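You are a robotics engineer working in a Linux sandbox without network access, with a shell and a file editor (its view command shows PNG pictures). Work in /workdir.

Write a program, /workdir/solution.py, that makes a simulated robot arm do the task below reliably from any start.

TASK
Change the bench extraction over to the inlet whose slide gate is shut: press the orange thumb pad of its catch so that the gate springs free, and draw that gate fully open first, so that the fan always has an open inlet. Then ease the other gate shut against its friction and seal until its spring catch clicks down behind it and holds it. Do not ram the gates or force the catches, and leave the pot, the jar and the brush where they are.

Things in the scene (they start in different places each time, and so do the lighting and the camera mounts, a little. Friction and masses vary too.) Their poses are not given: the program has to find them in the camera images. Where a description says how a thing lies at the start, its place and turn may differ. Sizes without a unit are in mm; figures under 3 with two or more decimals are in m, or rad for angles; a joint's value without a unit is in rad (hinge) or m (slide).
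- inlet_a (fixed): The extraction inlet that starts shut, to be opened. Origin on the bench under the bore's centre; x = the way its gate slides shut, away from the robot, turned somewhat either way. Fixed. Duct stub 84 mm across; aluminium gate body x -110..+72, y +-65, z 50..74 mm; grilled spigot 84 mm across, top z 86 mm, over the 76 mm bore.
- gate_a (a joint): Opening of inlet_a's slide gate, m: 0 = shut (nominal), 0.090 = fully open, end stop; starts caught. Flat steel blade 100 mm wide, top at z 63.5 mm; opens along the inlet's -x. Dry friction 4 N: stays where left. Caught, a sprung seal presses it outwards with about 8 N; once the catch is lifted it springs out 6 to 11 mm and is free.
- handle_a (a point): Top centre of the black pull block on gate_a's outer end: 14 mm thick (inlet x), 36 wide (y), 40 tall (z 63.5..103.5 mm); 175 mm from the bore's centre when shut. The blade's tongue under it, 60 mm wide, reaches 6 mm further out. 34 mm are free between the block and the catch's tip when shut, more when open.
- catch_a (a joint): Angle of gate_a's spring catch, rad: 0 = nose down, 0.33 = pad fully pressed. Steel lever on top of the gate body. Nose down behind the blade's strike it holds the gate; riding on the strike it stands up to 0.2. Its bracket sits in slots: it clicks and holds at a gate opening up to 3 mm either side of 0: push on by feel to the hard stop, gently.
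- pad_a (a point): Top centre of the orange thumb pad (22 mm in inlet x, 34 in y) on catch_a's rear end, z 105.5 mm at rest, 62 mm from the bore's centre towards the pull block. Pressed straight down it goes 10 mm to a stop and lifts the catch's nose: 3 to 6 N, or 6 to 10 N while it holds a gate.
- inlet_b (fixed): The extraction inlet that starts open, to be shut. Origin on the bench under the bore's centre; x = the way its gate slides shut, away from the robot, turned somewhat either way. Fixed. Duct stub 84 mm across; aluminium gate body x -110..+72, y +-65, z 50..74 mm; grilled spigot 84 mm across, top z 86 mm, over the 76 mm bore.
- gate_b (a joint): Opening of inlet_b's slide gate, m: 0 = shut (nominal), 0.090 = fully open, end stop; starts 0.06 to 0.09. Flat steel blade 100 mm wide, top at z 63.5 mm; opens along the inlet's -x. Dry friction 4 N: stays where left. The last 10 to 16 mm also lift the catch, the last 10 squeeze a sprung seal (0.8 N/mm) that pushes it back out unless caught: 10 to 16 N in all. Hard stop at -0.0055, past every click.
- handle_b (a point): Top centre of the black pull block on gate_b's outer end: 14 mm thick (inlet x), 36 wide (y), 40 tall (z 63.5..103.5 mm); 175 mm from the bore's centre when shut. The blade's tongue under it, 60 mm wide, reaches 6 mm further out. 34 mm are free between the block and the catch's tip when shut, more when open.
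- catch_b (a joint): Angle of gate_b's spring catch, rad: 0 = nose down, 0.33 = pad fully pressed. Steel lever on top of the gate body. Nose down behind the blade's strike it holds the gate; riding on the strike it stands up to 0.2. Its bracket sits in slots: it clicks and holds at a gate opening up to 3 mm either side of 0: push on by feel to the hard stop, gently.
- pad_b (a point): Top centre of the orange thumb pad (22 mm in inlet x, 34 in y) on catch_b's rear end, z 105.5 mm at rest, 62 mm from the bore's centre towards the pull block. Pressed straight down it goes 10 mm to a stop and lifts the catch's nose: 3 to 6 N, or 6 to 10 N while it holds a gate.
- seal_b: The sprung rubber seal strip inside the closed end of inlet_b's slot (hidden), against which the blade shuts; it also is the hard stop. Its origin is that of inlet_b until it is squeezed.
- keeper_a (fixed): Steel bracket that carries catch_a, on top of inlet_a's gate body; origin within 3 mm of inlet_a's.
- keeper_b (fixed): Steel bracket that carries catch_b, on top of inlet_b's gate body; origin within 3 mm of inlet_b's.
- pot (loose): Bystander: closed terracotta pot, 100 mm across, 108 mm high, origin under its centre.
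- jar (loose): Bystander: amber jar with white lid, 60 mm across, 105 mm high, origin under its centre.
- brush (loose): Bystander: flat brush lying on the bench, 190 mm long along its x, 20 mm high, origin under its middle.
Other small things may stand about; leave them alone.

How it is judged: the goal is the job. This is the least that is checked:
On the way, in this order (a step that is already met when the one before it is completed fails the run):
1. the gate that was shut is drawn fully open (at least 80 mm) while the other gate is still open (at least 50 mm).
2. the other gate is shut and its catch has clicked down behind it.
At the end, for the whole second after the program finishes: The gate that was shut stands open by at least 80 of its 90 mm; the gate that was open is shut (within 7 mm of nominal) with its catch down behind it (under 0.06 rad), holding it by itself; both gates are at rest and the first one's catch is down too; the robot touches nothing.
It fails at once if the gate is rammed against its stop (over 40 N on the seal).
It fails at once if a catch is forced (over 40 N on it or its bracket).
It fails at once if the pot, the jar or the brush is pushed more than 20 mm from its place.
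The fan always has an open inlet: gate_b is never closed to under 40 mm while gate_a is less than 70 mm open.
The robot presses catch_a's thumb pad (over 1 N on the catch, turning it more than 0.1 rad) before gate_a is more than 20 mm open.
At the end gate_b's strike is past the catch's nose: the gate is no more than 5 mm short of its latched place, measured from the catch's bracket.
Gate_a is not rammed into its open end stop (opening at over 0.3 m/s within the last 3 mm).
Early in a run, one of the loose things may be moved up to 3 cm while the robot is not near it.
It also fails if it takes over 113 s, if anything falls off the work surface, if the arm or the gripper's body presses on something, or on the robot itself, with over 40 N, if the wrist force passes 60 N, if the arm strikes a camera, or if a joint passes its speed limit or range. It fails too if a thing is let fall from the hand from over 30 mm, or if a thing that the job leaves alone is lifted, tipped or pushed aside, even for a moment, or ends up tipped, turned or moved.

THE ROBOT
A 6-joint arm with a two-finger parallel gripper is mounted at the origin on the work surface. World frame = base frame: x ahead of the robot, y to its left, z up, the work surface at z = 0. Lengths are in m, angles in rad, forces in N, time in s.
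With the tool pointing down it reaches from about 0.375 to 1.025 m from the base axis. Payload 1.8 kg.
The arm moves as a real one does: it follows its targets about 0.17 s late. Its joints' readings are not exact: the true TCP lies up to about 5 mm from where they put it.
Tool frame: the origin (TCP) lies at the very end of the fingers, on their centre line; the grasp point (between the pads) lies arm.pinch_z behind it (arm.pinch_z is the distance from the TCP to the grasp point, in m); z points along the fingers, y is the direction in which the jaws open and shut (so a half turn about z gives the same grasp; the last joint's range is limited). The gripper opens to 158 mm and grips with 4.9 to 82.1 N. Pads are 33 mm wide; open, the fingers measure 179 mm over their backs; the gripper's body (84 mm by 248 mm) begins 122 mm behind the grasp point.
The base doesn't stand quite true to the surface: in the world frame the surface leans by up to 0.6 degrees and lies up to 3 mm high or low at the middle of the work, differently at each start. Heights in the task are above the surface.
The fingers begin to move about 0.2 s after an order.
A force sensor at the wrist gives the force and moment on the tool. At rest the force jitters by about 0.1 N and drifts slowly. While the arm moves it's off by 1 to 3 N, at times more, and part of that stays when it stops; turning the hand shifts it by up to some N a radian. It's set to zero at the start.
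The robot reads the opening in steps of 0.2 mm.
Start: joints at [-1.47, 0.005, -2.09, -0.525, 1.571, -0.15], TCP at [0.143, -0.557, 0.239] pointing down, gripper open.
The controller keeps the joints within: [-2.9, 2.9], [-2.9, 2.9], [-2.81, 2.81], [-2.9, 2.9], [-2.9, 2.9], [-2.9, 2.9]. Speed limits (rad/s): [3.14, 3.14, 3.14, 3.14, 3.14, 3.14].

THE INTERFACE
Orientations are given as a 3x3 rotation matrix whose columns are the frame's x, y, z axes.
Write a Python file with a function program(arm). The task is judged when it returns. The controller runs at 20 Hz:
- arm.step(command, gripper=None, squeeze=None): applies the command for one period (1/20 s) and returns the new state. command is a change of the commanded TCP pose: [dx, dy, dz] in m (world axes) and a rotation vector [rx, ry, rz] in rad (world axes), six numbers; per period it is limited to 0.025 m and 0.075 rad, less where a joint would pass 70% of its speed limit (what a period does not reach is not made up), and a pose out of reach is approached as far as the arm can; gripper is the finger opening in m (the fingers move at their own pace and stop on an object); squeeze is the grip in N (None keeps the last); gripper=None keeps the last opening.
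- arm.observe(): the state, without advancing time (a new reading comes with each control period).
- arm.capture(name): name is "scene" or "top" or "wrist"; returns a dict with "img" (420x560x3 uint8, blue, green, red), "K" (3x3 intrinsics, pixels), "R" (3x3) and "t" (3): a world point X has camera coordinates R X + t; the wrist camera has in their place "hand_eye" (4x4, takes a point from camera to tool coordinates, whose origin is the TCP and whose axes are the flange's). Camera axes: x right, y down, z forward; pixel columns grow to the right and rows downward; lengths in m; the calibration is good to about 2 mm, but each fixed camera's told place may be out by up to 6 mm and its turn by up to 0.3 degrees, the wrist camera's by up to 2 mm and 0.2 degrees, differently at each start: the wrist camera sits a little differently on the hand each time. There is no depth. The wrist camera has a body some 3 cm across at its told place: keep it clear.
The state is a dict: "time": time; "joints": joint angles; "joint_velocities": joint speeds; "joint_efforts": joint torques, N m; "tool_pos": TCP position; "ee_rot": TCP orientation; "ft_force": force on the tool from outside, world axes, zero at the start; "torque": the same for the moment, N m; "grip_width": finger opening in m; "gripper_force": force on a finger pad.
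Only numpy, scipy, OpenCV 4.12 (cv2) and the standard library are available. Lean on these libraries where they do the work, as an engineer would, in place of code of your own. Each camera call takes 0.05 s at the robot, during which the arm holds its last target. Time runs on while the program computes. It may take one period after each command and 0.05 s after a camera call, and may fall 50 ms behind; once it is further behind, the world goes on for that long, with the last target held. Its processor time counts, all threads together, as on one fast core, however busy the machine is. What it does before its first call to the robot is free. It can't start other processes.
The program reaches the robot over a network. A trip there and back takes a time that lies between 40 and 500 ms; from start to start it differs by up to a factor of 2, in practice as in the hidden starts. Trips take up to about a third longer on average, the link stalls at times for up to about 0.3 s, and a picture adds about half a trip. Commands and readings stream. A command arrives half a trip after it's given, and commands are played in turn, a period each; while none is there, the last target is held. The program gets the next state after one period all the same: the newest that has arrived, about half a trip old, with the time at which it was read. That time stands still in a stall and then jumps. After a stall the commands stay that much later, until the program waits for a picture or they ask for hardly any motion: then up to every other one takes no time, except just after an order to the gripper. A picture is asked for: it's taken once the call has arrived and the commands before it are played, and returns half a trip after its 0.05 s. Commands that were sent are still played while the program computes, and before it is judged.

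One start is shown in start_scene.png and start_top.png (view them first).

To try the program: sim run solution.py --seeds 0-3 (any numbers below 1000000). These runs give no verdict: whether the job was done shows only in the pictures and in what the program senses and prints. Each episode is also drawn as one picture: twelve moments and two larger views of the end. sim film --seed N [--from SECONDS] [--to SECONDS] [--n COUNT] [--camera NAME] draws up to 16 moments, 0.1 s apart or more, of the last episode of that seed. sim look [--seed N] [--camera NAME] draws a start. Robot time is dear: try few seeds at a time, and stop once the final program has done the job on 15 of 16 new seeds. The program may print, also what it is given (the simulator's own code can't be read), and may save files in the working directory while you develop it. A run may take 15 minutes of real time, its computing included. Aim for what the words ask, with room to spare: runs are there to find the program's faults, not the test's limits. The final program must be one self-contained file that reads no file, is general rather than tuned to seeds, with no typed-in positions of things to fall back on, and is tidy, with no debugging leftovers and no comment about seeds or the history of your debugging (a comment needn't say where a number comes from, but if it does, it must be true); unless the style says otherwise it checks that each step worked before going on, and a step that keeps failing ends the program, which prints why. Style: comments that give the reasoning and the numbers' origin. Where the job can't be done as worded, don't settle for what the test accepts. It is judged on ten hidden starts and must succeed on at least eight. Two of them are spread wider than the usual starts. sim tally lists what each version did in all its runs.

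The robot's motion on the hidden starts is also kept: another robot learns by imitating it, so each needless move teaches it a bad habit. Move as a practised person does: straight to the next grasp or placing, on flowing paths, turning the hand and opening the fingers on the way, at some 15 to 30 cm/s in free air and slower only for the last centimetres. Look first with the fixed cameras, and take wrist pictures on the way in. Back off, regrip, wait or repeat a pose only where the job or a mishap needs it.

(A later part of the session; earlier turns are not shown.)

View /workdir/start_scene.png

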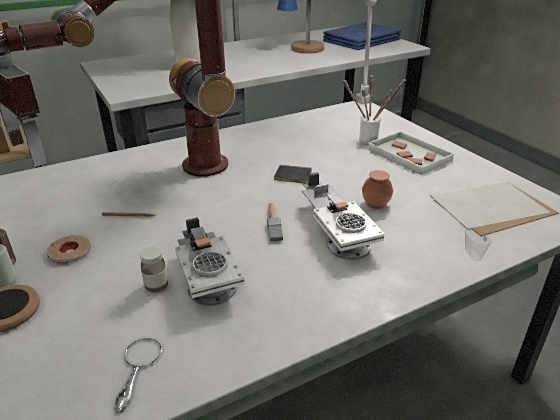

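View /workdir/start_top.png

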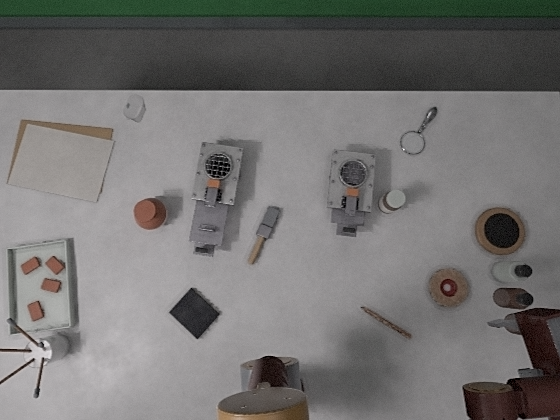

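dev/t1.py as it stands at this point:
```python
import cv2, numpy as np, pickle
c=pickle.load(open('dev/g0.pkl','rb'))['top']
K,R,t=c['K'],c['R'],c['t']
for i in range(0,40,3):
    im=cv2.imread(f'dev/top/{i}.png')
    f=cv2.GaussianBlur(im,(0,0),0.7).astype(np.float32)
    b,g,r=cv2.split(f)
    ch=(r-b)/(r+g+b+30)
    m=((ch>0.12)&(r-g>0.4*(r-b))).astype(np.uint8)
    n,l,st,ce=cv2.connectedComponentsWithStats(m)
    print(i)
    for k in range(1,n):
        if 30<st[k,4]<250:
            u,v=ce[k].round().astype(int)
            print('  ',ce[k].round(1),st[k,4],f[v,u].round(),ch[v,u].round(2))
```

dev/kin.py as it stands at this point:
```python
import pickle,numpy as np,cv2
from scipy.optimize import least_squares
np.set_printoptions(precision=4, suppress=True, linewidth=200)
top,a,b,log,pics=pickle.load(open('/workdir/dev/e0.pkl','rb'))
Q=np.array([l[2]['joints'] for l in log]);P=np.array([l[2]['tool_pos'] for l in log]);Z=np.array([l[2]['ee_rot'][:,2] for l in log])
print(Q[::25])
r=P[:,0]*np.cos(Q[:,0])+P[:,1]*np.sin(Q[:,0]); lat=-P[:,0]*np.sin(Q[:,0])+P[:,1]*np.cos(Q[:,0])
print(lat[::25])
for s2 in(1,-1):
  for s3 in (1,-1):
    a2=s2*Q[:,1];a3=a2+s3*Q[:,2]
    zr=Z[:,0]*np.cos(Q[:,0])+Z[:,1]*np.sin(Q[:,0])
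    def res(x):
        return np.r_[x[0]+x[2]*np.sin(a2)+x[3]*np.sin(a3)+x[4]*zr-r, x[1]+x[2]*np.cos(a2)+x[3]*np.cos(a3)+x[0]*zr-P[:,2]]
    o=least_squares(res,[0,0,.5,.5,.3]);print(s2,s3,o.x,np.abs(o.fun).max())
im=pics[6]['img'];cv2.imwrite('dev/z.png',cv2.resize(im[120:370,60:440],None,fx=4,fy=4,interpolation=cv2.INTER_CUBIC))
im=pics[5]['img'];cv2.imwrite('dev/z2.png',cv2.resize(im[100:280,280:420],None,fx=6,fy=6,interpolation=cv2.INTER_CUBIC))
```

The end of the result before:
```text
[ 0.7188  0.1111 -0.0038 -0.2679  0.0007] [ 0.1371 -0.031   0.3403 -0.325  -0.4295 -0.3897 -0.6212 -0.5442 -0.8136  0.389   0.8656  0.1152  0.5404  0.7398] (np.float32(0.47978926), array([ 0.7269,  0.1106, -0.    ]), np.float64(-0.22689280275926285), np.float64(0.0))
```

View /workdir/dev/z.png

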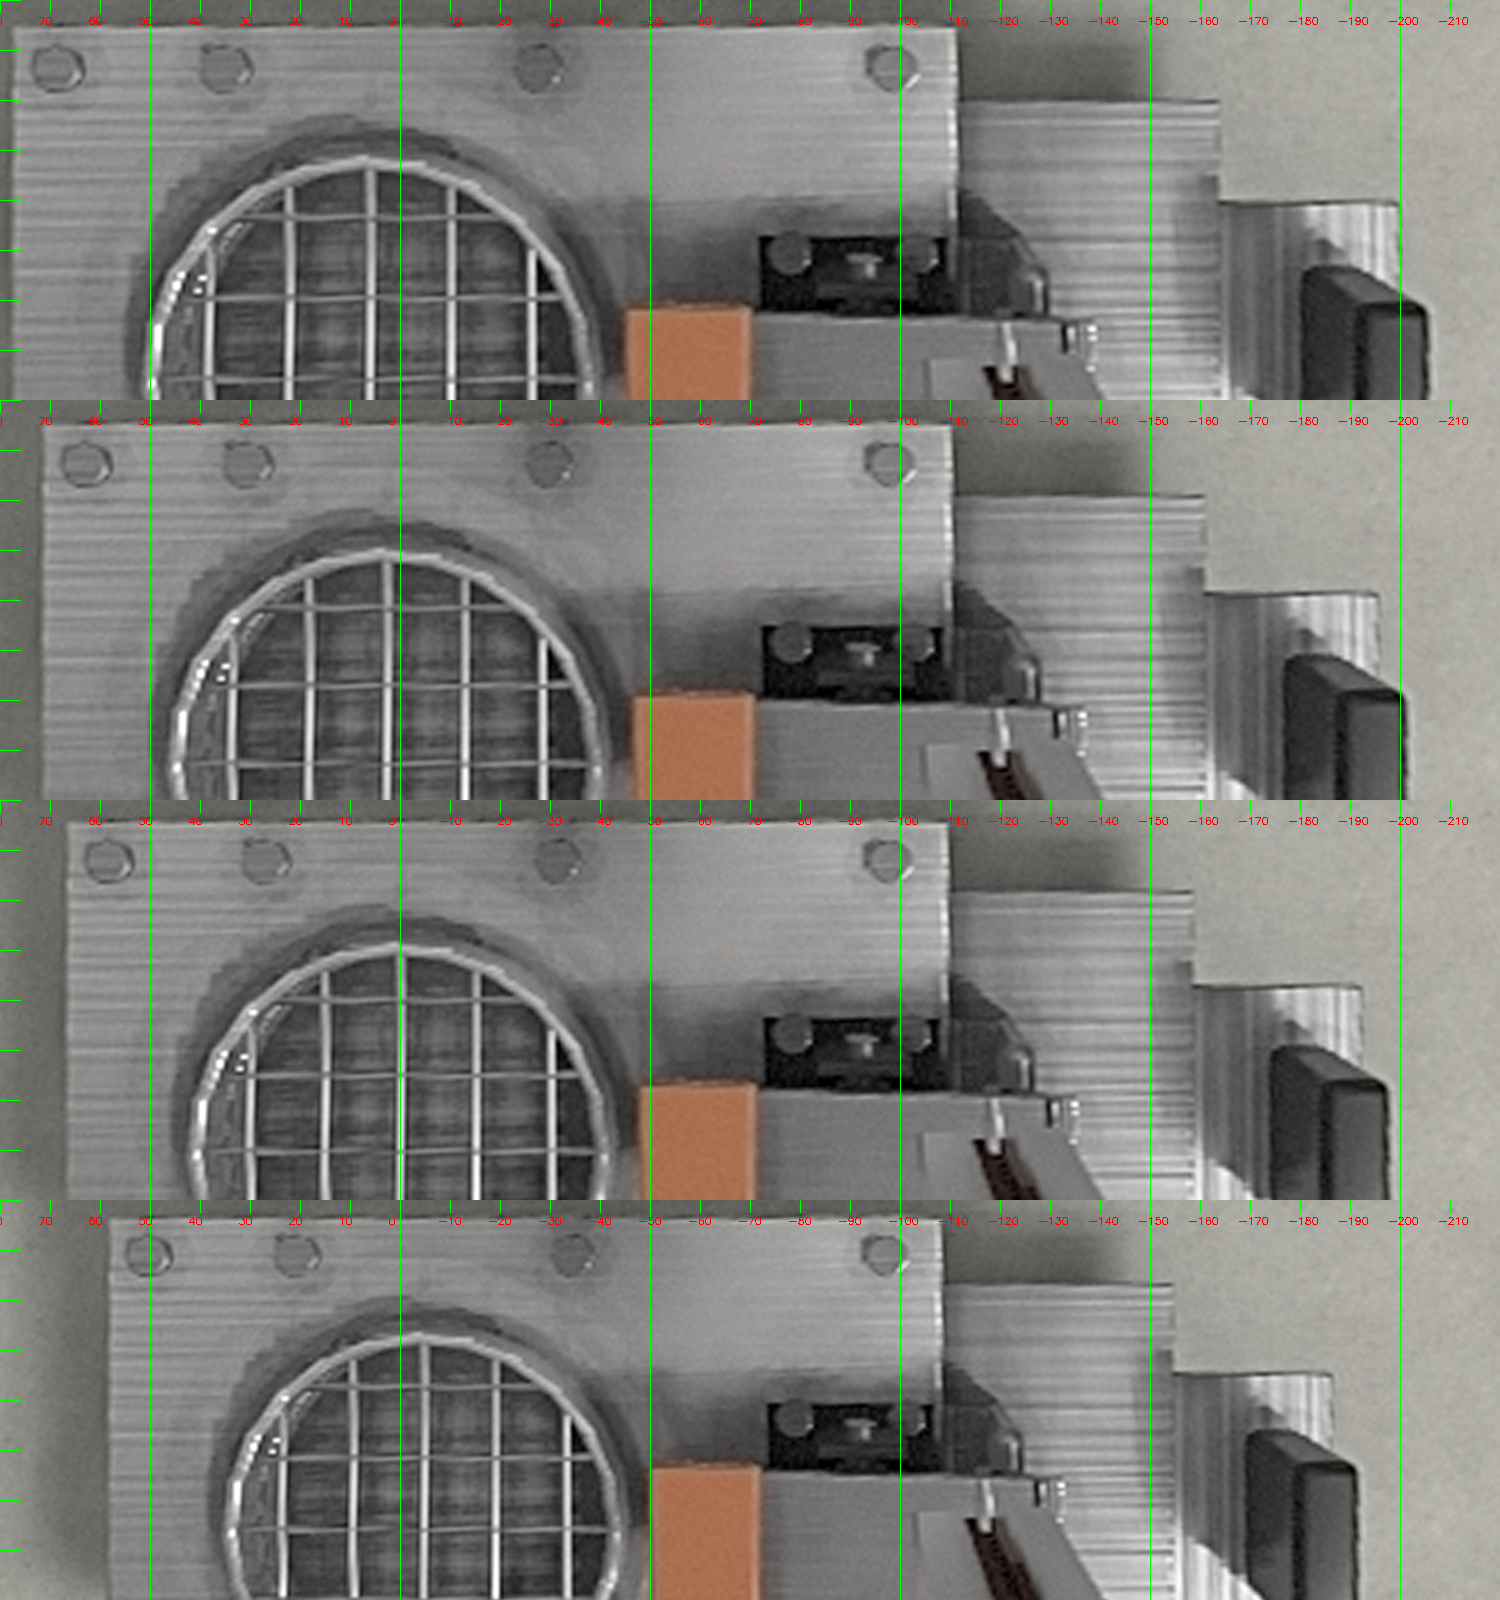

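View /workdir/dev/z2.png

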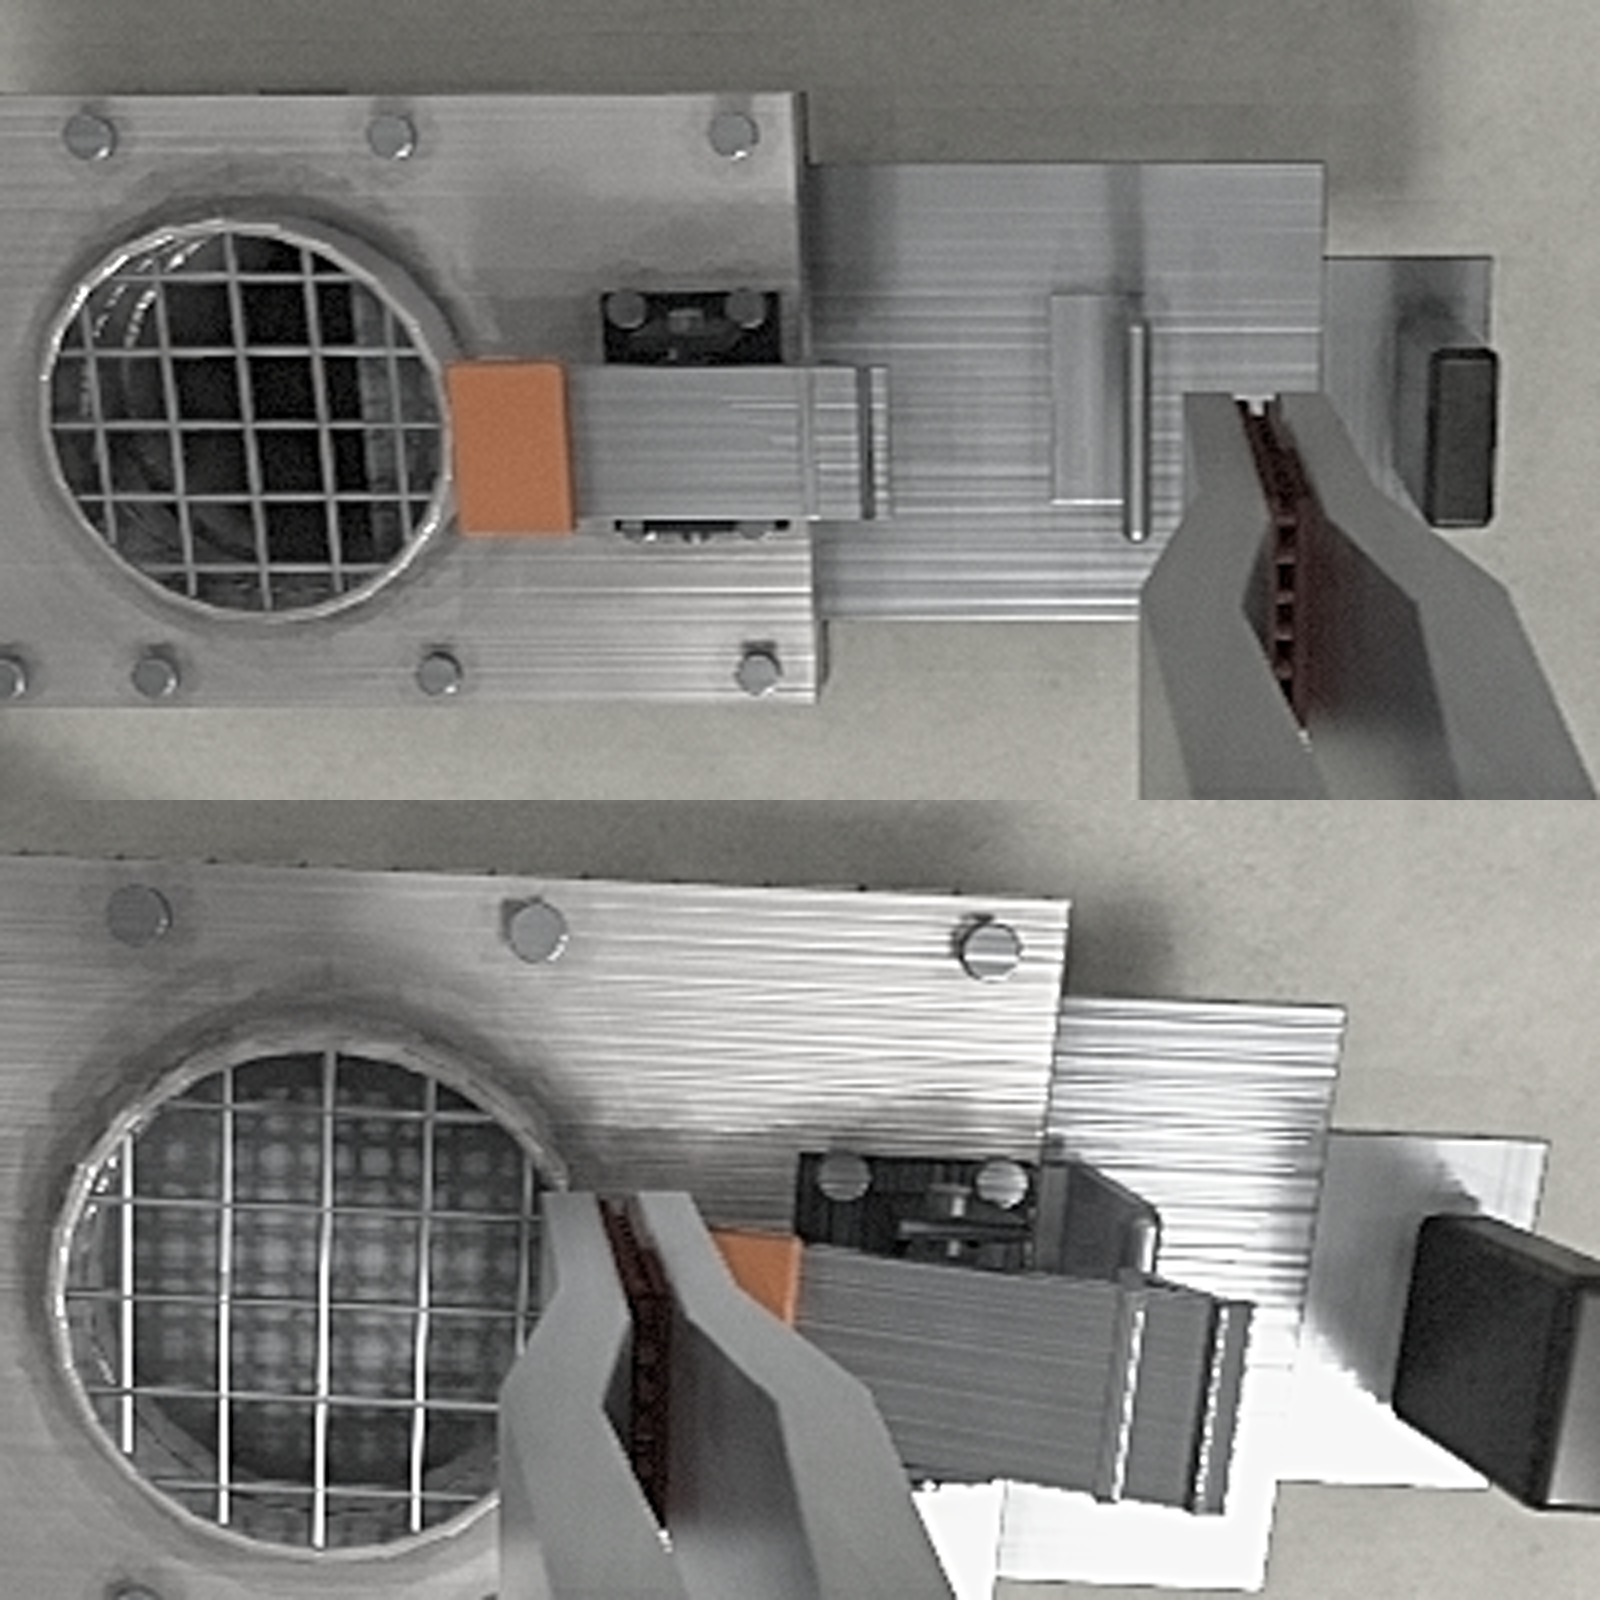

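```bash
cd /workdir; cat > dev/vision.py <<'E'
from dataclasses import dataclass, replace

import cv2
import numpy as np
from scipy.interpolate import BSpline
from scipy.optimize import least_squares
from scipy.spatial.transform import Rotation

MM = 1e-3

# ---------------------------------------------------------------- the inlet
# In the inlet's frame (x = the way the gate shuts), from the task's description.
PAD_X, PAD_TOP = -62 * MM, 105.5 * MM
BLOCK_X, BLOCK_TOP, BLOCK_HALF = -175 * MM, 103.5 * MM, 7 * MM
CATCH_TIP_X = BLOCK_X + BLOCK_HALF + 34 * MM
BODY_END_X = -110 * MM
FULLY_OPEN, HARD_STOP = 90 * MM, -5.5 * MM
FINGER_HALF = 10.5 * MM  # shut fingers, centre line to back: (179 - 158) / 2

BODY, KEEPER, GATE = range(3)  # the parts that can shift against each other


class Failure(Exception):
    """A step went wrong in a way that trying again did not mend."""


def inlet_edges():
    """The edges seen from above, cut into pieces: middles, half-length vectors, parts."""
    pieces = []

    def line(part, z, start, end):
        ends = np.linspace([*start, z], [*end, z], max(1, round(np.hypot(*np.subtract(end, start)) / 9)) + 1)
        pieces.extend([*(a + b) / 2, *(b - a) / 2, part] for a, b in zip(ends, ends[1:]))

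    def ring(z, x, y, radius, count):
        for a in np.arange(count) * 2 * np.pi / count:
            c, s = radius * np.cos(a), radius * np.sin(a)
            pieces.append([x + c, y + s, z, -s / count, c / count, 0, BODY])

    # Sizes that the task doesn't give (bolts, bracket, the blade's shoulder) were
    # measured in rectified wrist pictures.
    ring(86, 0, 0, 42, 24)                                  # spigot
    line(BODY, 74, (72, -63), (72, 63))                     # gate body
    for s in (-1, 1):
        line(BODY, 74, (-108, 65 * s), (70, 65 * s))
        line(BODY, 74, (-110, 28 * s), (-110, 63 * s))
        for x in (63, 30, -30, -98):
            ring(77, x, 57 * s, 4.5, 4)                     # bolt heads
        line(KEEPER, 105.5, (-71, 17 * s), (-53, 17 * s))   # thumb pad
        line(KEEPER, 105.5, (-62 + 11 * s, -15), (-62 + 11 * s, 15))
        line(KEEPER, 77, (-107, 25 * s), (-76, 25 * s))     # bracket
        line(GATE, 63.5, (-151, 50 * s), (-25, 50 * s))     # blade
        line(GATE, 63.5, (-152.4, 31 * s), (-152.4, 49 * s))
        line(GATE, 63.5, (-186, 30 * s), (-154, 30 * s))    # tongue
        line(GATE, 103.5, (-180, 18 * s), (-170, 18 * s))   # pull block
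        line(GATE, 103.5, (-175 + 7 * s, -16), (-175 + 7 * s, 16))
    line(GATE, 63.5, (-188, -28), (-188, 28))
    line(GATE, 63.5, (-168, -16), (-168, 16))
    pieces = np.array(pieces)
    return pieces[:, :3] * MM, pieces[:, 3:6] * MM, pieces[:, 6].astype(int)


EDGE_MID, EDGE_HALF, EDGE_PART = inlet_edges()


@dataclass
class Inlet:
    origin: np.ndarray
    turn: np.ndarray     # rotation vector: the yaw, and the little by which the bench leans
    opening: float
    keeper: float = 0.0  # shift of the catch's bracket along x; the gate latches at opening = -keeper

    @property
    def axes(self):
        return Rotation.from_rotvec(self.turn).as_matrix()

    def point(self, x, z):
        """World position of a point above the inlet's centre line."""
        return self.origin + self.axes @ [x, 0, z]

    def local(self, point):
        return (point - self.origin) @ self.axes

    def edges(self):
        """World middles and half-length vectors of the edge pieces, and which lie in the open."""
        mid = EDGE_MID.copy()
        mid[:, 0] += np.array([0, self.keeper, -self.opening])[EDGE_PART]
        outside = (EDGE_PART != GATE) | (mid[:, 0] < BODY_END_X - 5 * MM)
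        axes = self.axes
        return self.origin + mid @ axes.T, EDGE_HALF @ axes.T, outside


# ---------------------------------------------------------------- vision
def sample(image, pixels):
    """Bilinear look-up of an array of pixels (..., n, 2)."""
    flat = pixels.reshape(-1, pixels.shape[-2], 2).astype(np.float32)
    values = cv2.remap(image, flat, None, cv2.INTER_LINEAR, borderMode=cv2.BORDER_REPLICATE)
    return values.reshape(pixels.shape[:-1] + image.shape[2:])


class View:
    """A picture, the pose it was taken from, and ways to match the inlet's edges in it."""

    def __init__(self, shot, state=None):
        self.image, self.K = shot["img"], shot["K"]
        self.clear = np.zeros(self.image.shape[:2], np.float32)
        self.clear[4:-4, 4:-4] = 1
        if state is None:
            self.R, self.t = shot["R"], shot["t"]
        else:
            tool_rot, tool_pos, hand_eye = state["ee_rot"], state["tool_pos"], shot["hand_eye"]
            self.R = (tool_rot @ hand_eye[:3, :3]).T
            self.t = -self.R @ (tool_pos + tool_rot @ hand_eye[:3, 3])
            # The shut fingers hide what is behind them. Their outline in the tool frame, as
            # seen in wrist pictures and made 3 mm larger: straight for 40 mm, then bowed out.
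            side = np.array([[18, 13.5, 3], [19, 13.5, -40], [19, 23, -70], [19, 23, -130]]) * MM
            outline = np.vstack([side, side[::-1] * [1, -1, 1]]) @ tool_rot.T + tool_pos
            cv2.fillPoly(self.clear, [self.project(outline).astype(np.int32)], 0)
        # Logarithms make an edge equally strong in shade and in glare.
        self.log = cv2.GaussianBlur(np.log(self.image.astype(np.float32) + 20), (0, 0), 0.6)

    def project(self, points):
        p = (points @ self.R.T + self.t) @ self.K.T
        return p[..., :2] / p[..., 2:]

    def at_height(self, pixel, z):
        eye, ray = -self.R.T @ self.t, self.R.T @ np.linalg.solve(self.K, [*pixel, 1])
        return eye + ray * (z - eye[2]) / ray[2]

    def edge_field(self, blur):
        """Each pixel's edge direction as (cos 2a, sin 2a), shortened where the edge is faint.

        Doubling the angle makes dark-on-light and light-on-dark alike, as the metal may be
        either against the bench; texture with no one direction averages to nothing.
        """
        gx, gy = (cv2.Sobel(self.log, cv2.CV_32F, *d, scale=1 / 8) for d in ((1, 0), (0, 1)))
        mean = np.full((1, 3), 1 / 3)
        xx, yy, xy = (cv2.GaussianBlur(cv2.transform(p, mean), (0, 0), blur) for p in (gx * gx, gy * gy, gx * gy))
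        weight = self.clear / (xx + yy + 0.025 ** 2)  # a slope of 2.5 % a pixel counts half
        return cv2.merge([(xx - yy) * weight, 2 * xy * weight])

    def agreement(self, field, mid, half):
        """How well the picture shows an edge along each piece, -1..1."""
        pixels = self.project(mid)
        along = self.project(mid + half) - pixels
        twice = 2 * np.arctan2(along[..., 1], along[..., 0])
        seen = sample(field, pixels)
        return -(seen[..., 0] * np.cos(twice) + seen[..., 1] * np.sin(twice))

    def match_edges(self, inlet, reach):
        """Looks across each piece, up to `reach` pixels, for the edge that belongs to it."""
        mid, half, outside = inlet.edges()
        pixels = self.project(mid)
        along = self.project(mid + half) - pixels
        normal = along[:, ::-1] * [1, -1] / np.linalg.norm(along, axis=1, keepdims=True)
        offsets = np.arange(-reach, reach + 0.01, 0.25)
        strip = (pixels[:, None, None] + along[:, None, None] * np.linspace(-0.8, 0.8, 5)[:, None, None]
                 + normal[:, None, None] * offsets[:, None])
        step = 0.5 * normal[:, None, None]
        slope = (sample(self.log, strip + step) - sample(self.log, strip - step)).mean(axis=1)
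        slope = np.linalg.norm(slope, axis=-1) / np.sqrt(3)
        best = np.argmax(slope * np.exp(-0.5 * (offsets / reach) ** 2), axis=1)  # the nearer of two
        strength = slope[np.arange(len(best)), best]
        visible = outside & (sample(self.clear, pixels[None])[0] > 0.99)
        found = visible & (strength > 0.015) & (best > 0) & (best < len(offsets) - 1)
        return pixels + normal * offsets[best, None], normal, found * np.minimum(strength / 0.06, 1), visible

    def fit(self, inlet, reaches, slack):
        """Fits the model to the picture's edges.

        `slack` is how far origin (3), turn (3), opening and keeper are expected to be off.
        Returns the fitted inlet and the share of its visible edges that lie within a pixel.
        """
        start = np.r_[inlet.origin, inlet.turn, inlet.opening, inlet.keeper]

        def model(change):
            p = start + change * slack
            return Inlet(p[:3], p[3:6], p[6], p[7])

        def miss(change):
            return np.sum((self.project(model(change).edges()[0]) - target) * normal, axis=1)

        change = np.zeros(8)
        for reach in reaches:
            target, normal, weight, visible = self.match_edges(model(change), reach)
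            change = least_squares(lambda c: np.r_[weight * miss(c), 0.5 * c], change,
                                   loss="cauchy", f_scale=reach / 4, max_nfev=6).x
        return model(change), np.sum((weight > 0) & (np.abs(miss(change)) < 1)) / max(visible.sum(), 1)


def pad_candidates(view):
    """Where orange patches of a thumb pad's size would be if they were at a pad's height."""
    b, g, r = cv2.split(cv2.GaussianBlur(view.image.astype(np.float32), (0, 0), 0.7))
    warmth = (r - b) / (r + g + b + 30)
    # Pads measured 0.16 to 0.23; the median is the bench, which has the light's own tint.
    orange = (warmth - np.median(warmth) > 0.08) & (r - g > 0.4 * (r - b))
    _, _, stats, centres = cv2.connectedComponentsWithStats(orange.astype(np.uint8))
    for area, centre in zip(stats[1:, cv2.CC_STAT_AREA], centres[1:]):
        pad = view.at_height(centre, PAD_TOP)
        corners = view.project(pad + np.array([[0, 0, 0], [22, 0, 0], [22, 34, 0], [0, 34, 0]]) * MM)
        if 0.25 < area / cv2.contourArea(corners.astype(np.float32)) < 2.2 and 0.375 < np.hypot(*pad[:2]) < 1.025:
            yield pad


def find_inlets(view):
    """The shut and the open inlet as a fixed camera sees them, or None."""
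    field = view.edge_field(0.7)
    openings = np.arange(-3, 94, 3) * MM
    gate = EDGE_PART == GATE
    slid = EDGE_MID[gate] - openings[:, None, None] * [1, 0, 0]
    found = []
    for pad in pad_candidates(view):
        # Turn the model about the pad and slide its gate until most edges agree.
        best = (-np.inf, None)
        for yaw in np.radians(np.arange(-70, 71, 2)):
            axes = Rotation.from_euler("z", yaw).as_matrix()
            origin = pad - axes @ [PAD_X, 0, PAD_TOP]
            fixed = view.agreement(field, origin + EDGE_MID[None, ~gate] @ axes.T, EDGE_HALF[~gate] @ axes.T)
            moving = view.agreement(field, origin + slid @ axes.T, EDGE_HALF[gate] @ axes.T)
            scores = fixed.sum() + (moving * (slid[..., 0] < BODY_END_X)).sum(axis=1)
            if scores.max() > best[0]:
                best = (scores.max(), Inlet(origin, np.array([0, 0, yaw]), openings[scores.argmax()]))
        found.append(best)
    return found


def refine(view, inlet):
    """The inlet as the wrist camera sees it, starting from the fixed camera's estimate."""
    # Camera and joint errors add up to some 2 cm: search that far before fitting.
    mid, half, outside = inlet.edges()
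    steps = np.arange(-24, 25, 2) * MM
    shifts = np.stack(np.meshgrid(steps, steps, [0]), axis=-1).reshape(-1, 1, 3)
    scores = view.agreement(view.edge_field(1.5), mid[outside] + shifts, half[outside]).sum(axis=1)
    inlet = replace(inlet, origin=inlet.origin + shifts[scores.argmax(), 0])
    return view.fit(inlet, (6, 4, 2.5, 2), np.array([5 * MM, 5 * MM, 6 * MM, 0.007, 0.007, 0.03, 4 * MM, 2 * MM]))
E
cat > dev/t2.py <<'E'
import sys,pickle,time; sys.path.insert(0,'dev')
from vision import *
cv2.setNumThreads(1)
np.set_printoptions(precision=1, suppress=True, linewidth=200)
def draw(v,inl,sc,im=None):
    if im is None: im=cv2.resize(v.image,None,fx=sc,fy=sc,interpolation=cv2.INTER_CUBIC)
    m,h,o=inl.edges()
    for a,b,k in zip(v.project(m-h*.6),v.project(m+h*.6),o):
        if k: cv2.line(im,tuple((((a+.5)*sc-.5)*16).astype(int).tolist()),tuple((((b+.5)*sc-.5)*16).astype(int).tolist()),(0,255,0),1,cv2.LINE_AA,4)
    return im
def show(i): return f"{i.origin*1e3} {np.degrees(i.turn)} g={i.opening*1e3:.1f} k={i.keeper*1e3:.1f}"
if __name__=='__main__':
  c=pickle.load(open('dev/g0.pkl','rb'))['top']
  ims=[]
  for i in range(40):
    c['img']=cv2.imread(f'dev/top/{i}.png'); t=time.process_time()
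    v=View(c); f=sorted(find_inlets(v),key=lambda b:-b[0]); t1=time.process_time()-t
    print(i,round(t1,2),[round(float(b[0])) for b in f],end=' ')
    im=None
    for s,inl in f[:2]:
        j,q=v.fit(inl,(2,1.5),np.array([4*MM,4*MM,1*MM,.001,.001,.03,4*MM,2*MM])); print(f'| {np.degrees(inl.turn[2]):.0f} {inl.opening*1e3:.0f} -> {np.degrees(j.turn[2]):.1f} {j.opening*1e3:.1f} {j.keeper*1e3:.1f} q={q:.2f}',end=' ')
        im=draw(v,j,2,im)
    print(round(time.process_time()-t,2)); ims.append(im[220:560,300:840])
  cv2.imwrite('dev/z.png',np.vstack([np.hstack([ims[k] for k in r]) for r in ((15,25,30),(21,17,35),(13,7,3))]))
  top,a,b,log,pics=pickle.load(open('/workdir/dev/e0.pkl','rb'))
  v=View(top); A,B=sorted([v.fit(x[1],(2,1.5),np.array([4*MM,4*MM,1*MM,.001,.001,.03,4*MM,2*MM]))[0] for x in sorted(find_inlets(v),key=lambda b:-b[0])[:2]],key=lambda i:i.opening)
  print(show(A),show(B)); ims=[]
  for k,I in ((0,A),(1,A),(3,A),(4,replace(A,opening=.009)),(6,replace(A,opening=.009)),(7,B),(8,B)):
    t=time.process_time();w=View(pics[k],pics[k]['s']); j,q=refine(w,I); print(k,show(j),round(q,2),round(time.process_time()-t,2))
    im=draw(w,j,2); im[cv2.resize(w.clear,None,fx=2,fy=2)<.5,0]=200; ims.append(im[200:760])
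  cv2.imwrite('dev/z2.png',np.vstack([ims[1],ims[3],ims[6]]))
E
OMP_NUM_THREADS=1 python3 dev/t2.py
```

View /workdir/dev/z.png

View /workdir/dev/z2.png

```text
0 0.22 [109, 89, 45, 25, 18, 17, 14, 12, 9, 8] | 20 69 -> 19.4 68.5 1.4 q=0.91 | -16 0 -> -16.6 -1.1 0.1 q=0.84 0.25
1 0.18 [105, 102, 34, 27, 18, 9, 8, 7] | -8 69 -> -7.9 70.7 0.2 q=0.89 | 16 0 -> 16.6 0.2 -0.3 q=0.84 0.2
2 0.15 [111, 98, 43, 18, 17, 16, 12] | -6 78 -> -6.5 77.5 0.0 q=0.86 | -36 0 -> -35.7 0.8 0.2 q=0.86 0.18
3 0.19 [130, 101, 33, 25, 24, 19, 18, 18, 6] | 14 90 -> 13.0 89.5 -1.6 q=0.86 | 0 3 -> 0.4 0.7 -1.5 q=0.80 0.21
4 0.16 [125, 93, 33, 24, 20, 20, 19, 9] | -30 69 -> -29.4 70.4 0.6 q=0.88 | -8 0 -> -8.4 0.4 0.6 q=0.84 0.18
5 0.16 [106, 106, 36, 26, 22, 11, 10, 8] | -12 87 -> -12.5 85.0 -0.1 q=0.87 | -6 0 -> -5.3 0.1 -0.2 q=0.84 0.19
6 0.14 [98, 90, 18, 11, 6, 6, 4] | 0 0 -> 0.2 1.1 -1.7 q=0.86 | -6 81 -> -5.8 82.5 -3.2 q=0.82 0.17
7 0.16 [128, 98, 22, 20, 10, 9, 7] | -12 78 -> -12.7 78.4 -1.2 q=0.92 | -36 3 -> -36.2 2.9 -1.1 q=0.89 0.19
8 0.09 [100, 95, 12, 9] | 4 69 -> 4.9 73.3 -2.9 q=0.82 | -10 3 -> -10.1 3.0 0.1 q=0.89 0.12
9 0.12 [113, 95, 30, 29, 19, 18] | 26 78 -> 25.9 82.6 -2.4 q=0.80 | 28 0 -> 27.3 0.5 -0.6 q=0.84 0.15
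10 0.16 [117, 88, 36, 27, 16, 14, 9, 8] | 6 87 -> 6.0 88.5 -0.5 q=0.84 | -28 -3 -> -28.7 -2.4 -0.2 q=0.85 0.19
11 0.25 [95, 93, 28, 23, 20, 19, 17, 14, 8, 8, 7] | -36 84 -> -36.0 83.2 -0.9 q=0.79 | -10 0 -> -10.1 1.6 -0.4 q=0.87 0.27
12 0.17 [114, 112, 21, 15, 14, 6, 6, 5] | -8 72 -> -8.5 71.9 -1.6 q=0.88 | -4 3 -> -3.4 0.1 -0.4 q=0.86 0.19
13 0.17 [119, 89, 31, 28, 18, 18, 13] | -12 69 -> -11.7 71.9 -2.8 q=0.88 | 10 0 -> 10.1 2.1 -2.0 q=0.84 0.19
14 0.09 [111, 105, 8, 6] | -4 3 -> -4.9 2.1 -2.0 q=0.93 | 6 78 -> 7.1 79.6 -0.8 q=0.82 0.12
15 0.13 [124, 101, 25, 24, 20, 19] | -16 87 -> -16.4 87.9 -0.3 q=0.85 | -30 3 -> -29.3 -0.9 -0.3 q=0.87 0.16
16 0.23 [112, 88, 28, 25, 25, 24, 20, 17, 13, 10, 6] | 12 87 -> 12.7 85.5 -0.1 q=0.82 | 22 3 -> 22.0 0.4 -0.4 q=0.79 0.25
17 0.16 [96, 96, 31, 28, 17, 15, 9] | 6 60 -> 5.6 63.1 -2.5 q=0.77 | -4 3 -> -3.7 3.5 -1.6 q=0.84 0.18
18 0.16 [109, 96, 29, 22, 22, 19, 18] | 14 60 -> 13.3 58.3 1.1 q=0.86 | 6 0 -> 5.3 2.0 0.3 q=0.87 0.18
19 0.13 [118, 118, 28, 22, 16, 7] | -8 -3 -> -7.8 -1.4 -0.1 q=0.88 | 4 78 -> 4.5 79.4 -1.0 q=0.90 0.15
20 0.2 [107, 94, 46, 32, 20, 16, 13, 13, 10, 9] | 18 84 -> 18.5 85.1 -3.8 q=0.87 | 2 -3 -> 1.5 -1.5 -1.4 q=0.90 0.22
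21 0.13 [108, 100, 35, 19, 18, 5] | 16 3 -> 15.3 1.5 -1.4 q=0.93 | -22 87 -> -22.8 83.0 1.6 q=0.92 0.16
22 0.19 [109, 87, 36, 22, 21, 19, 13, 10, 4] | -16 90 -> -16.6 88.1 -0.5 q=0.90 | -20 6 -> -19.7 2.0 -0.3 q=0.84 0.21
23 0.13 [134, 105, 30, 22, 7, 6] | -18 69 -> -17.9 69.6 -3.5 q=0.85 | 0 3 -> -0.6 0.6 -0.6 q=0.92 0.15
24 0.26 [111, 94, 32, 28, 21, 18, 18, 17, 16, 15, 7, 7, 6] | 0 81 -> -0.4 80.2 -0.6 q=0.91 | -12 0 -> -11.6 0.5 0.6 q=0.82 0.28
25 0.16 [132, 89, 26, 25, 23, 22, 21] | 2 78 -> 1.1 75.5 -1.1 q=0.89 | -22 0 -> -21.9 1.4 -0.4 q=0.91 0.18
26 0.09 [115, 92, 21, 13] | -4 69 -> -3.6 67.0 2.0 q=0.88 | 8 -3 -> 7.7 -1.1 -2.0 q=0.86 0.11
27 0.12 [98, 78, 13, 8, 7, 6] | -10 75 -> -10.7 73.3 -0.2 q=0.85 | -36 3 -> -36.3 2.4 -0.5 q=0.86 0.15
28 0.15 [117, 97, 25, 19, 8, 8, 5] | 28 75 -> 28.7 71.4 0.8 q=0.91 | 14 0 -> 13.7 0.5 -0.7 q=0.87 0.17
29 0.18 [106, 101, 24, 19, 18, 15, 13, 6, 6] | -22 3 -> -22.1 3.6 -2.5 q=0.94 | 26 75 -> 25.4 69.5 2.6 q=0.88 0.21
30 0.2 [106, 94, 23, 22, 20, 12, 11, 9, 8, 7] | -34 90 -> -33.7 86.0 0.8 q=0.85 | 18 0 -> 18.0 3.1 -2.4 q=0.89 0.23
31 0.09 [95, 91, 24, 8] | -32 66 -> -32.0 62.7 -0.1 q=0.82 | -24 3 -> -23.5 -0.4 -0.9 q=0.83 0.11
32 0.14 [106, 101, 30, 16, 11, 7, 6] | 12 81 -> 11.2 80.3 0.5 q=0.83 | 4 3 -> 4.3 2.6 0.4 q=0.85 0.17
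33 0.23 [94, 87, 32, 25, 23, 18, 16, 15, 9, 8, 6] | 2 3 -> 1.8 2.9 -2.0 q=0.87 | -12 84 -> -12.9 81.6 -2.3 q=0.80 0.25
34 0.11 [125, 98, 26, 20, 20] | 24 90 -> 25.0 91.4 0.5 q=0.90 | 2 0 -> 2.2 0.3 -1.0 q=0.92 0.14
35 0.14 [97, 91, 30, 20, 18, 17, 17] | 26 3 -> 26.2 1.7 -0.2 q=0.91 | -18 66 -> -18.8 61.8 3.0 q=0.87 0.17
36 0.11 [109, 91, 17, 10, 8] | -10 72 -> -10.1 70.1 -0.2 q=0.88 | -6 3 -> -5.0 3.8 -0.4 q=0.94 0.14
37 0.2 [109, 103, 39, 31, 21, 18, 16, 9, 8, 7] | -10 66 -> -10.0 67.2 -0.6 q=0.87 | -12 3 -> -12.8 2.3 -0.2 q=0.86 0.23
38 0.21 [116, 92, 22, 21, 18, 13, 11, 11, 9, 6] | -20 78 -> -19.5 77.5 -0.4 q=0.91 | 24 3 -> 23.0 3.5 -2.9 q=0.89 0.23
39 0.15 [130, 119, 23, 18, 16, 11, 8] | -26 0 -> -26.3 -1.0 0.5 q=0.89 | 0 75 -> 1.2 73.6 -0.8 q=0.88 0.18
[727.  108.8   0.3] [  0.   -0.  -16.1] g=-1.1 k=-0.1 [ 685.  -150.4   -0.3] [ 0.   0.  19.2] g=65.8 k=2.1
0 [720.  112.6  -2. ] [  0.3  -0.5 -15.5] g=2.9 k=-0.1 0.9 0.04
1 [718.6 111.4  -1.9] [  0.3  -0.3 -15.4] g=2.7 k=-0.1 0.88 0.04
3 [718.7 111.9  -1.9] [  0.7  -0.4 -15.5] g=3.0 k=1.0 0.86 0.04
4 [718.6 111.7  -1.7] [  0.5  -0.5 -15.6] g=9.2 k=-0.1 0.8 0.04
6 [718.6 111.9  -2.1] [  0.7   0.1 -15.4] g=9.9 k=0.8 0.88 0.04
7 [ 679.  -147.2   -2.9] [ 0.4  0.  20.4] g=66.0 k=2.4 0.77 0.04
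8 [ 677.1 -145.1   -3.4] [ 0.4  0.5 20.3] g=65.5 k=2.4 0.84 0.04
```

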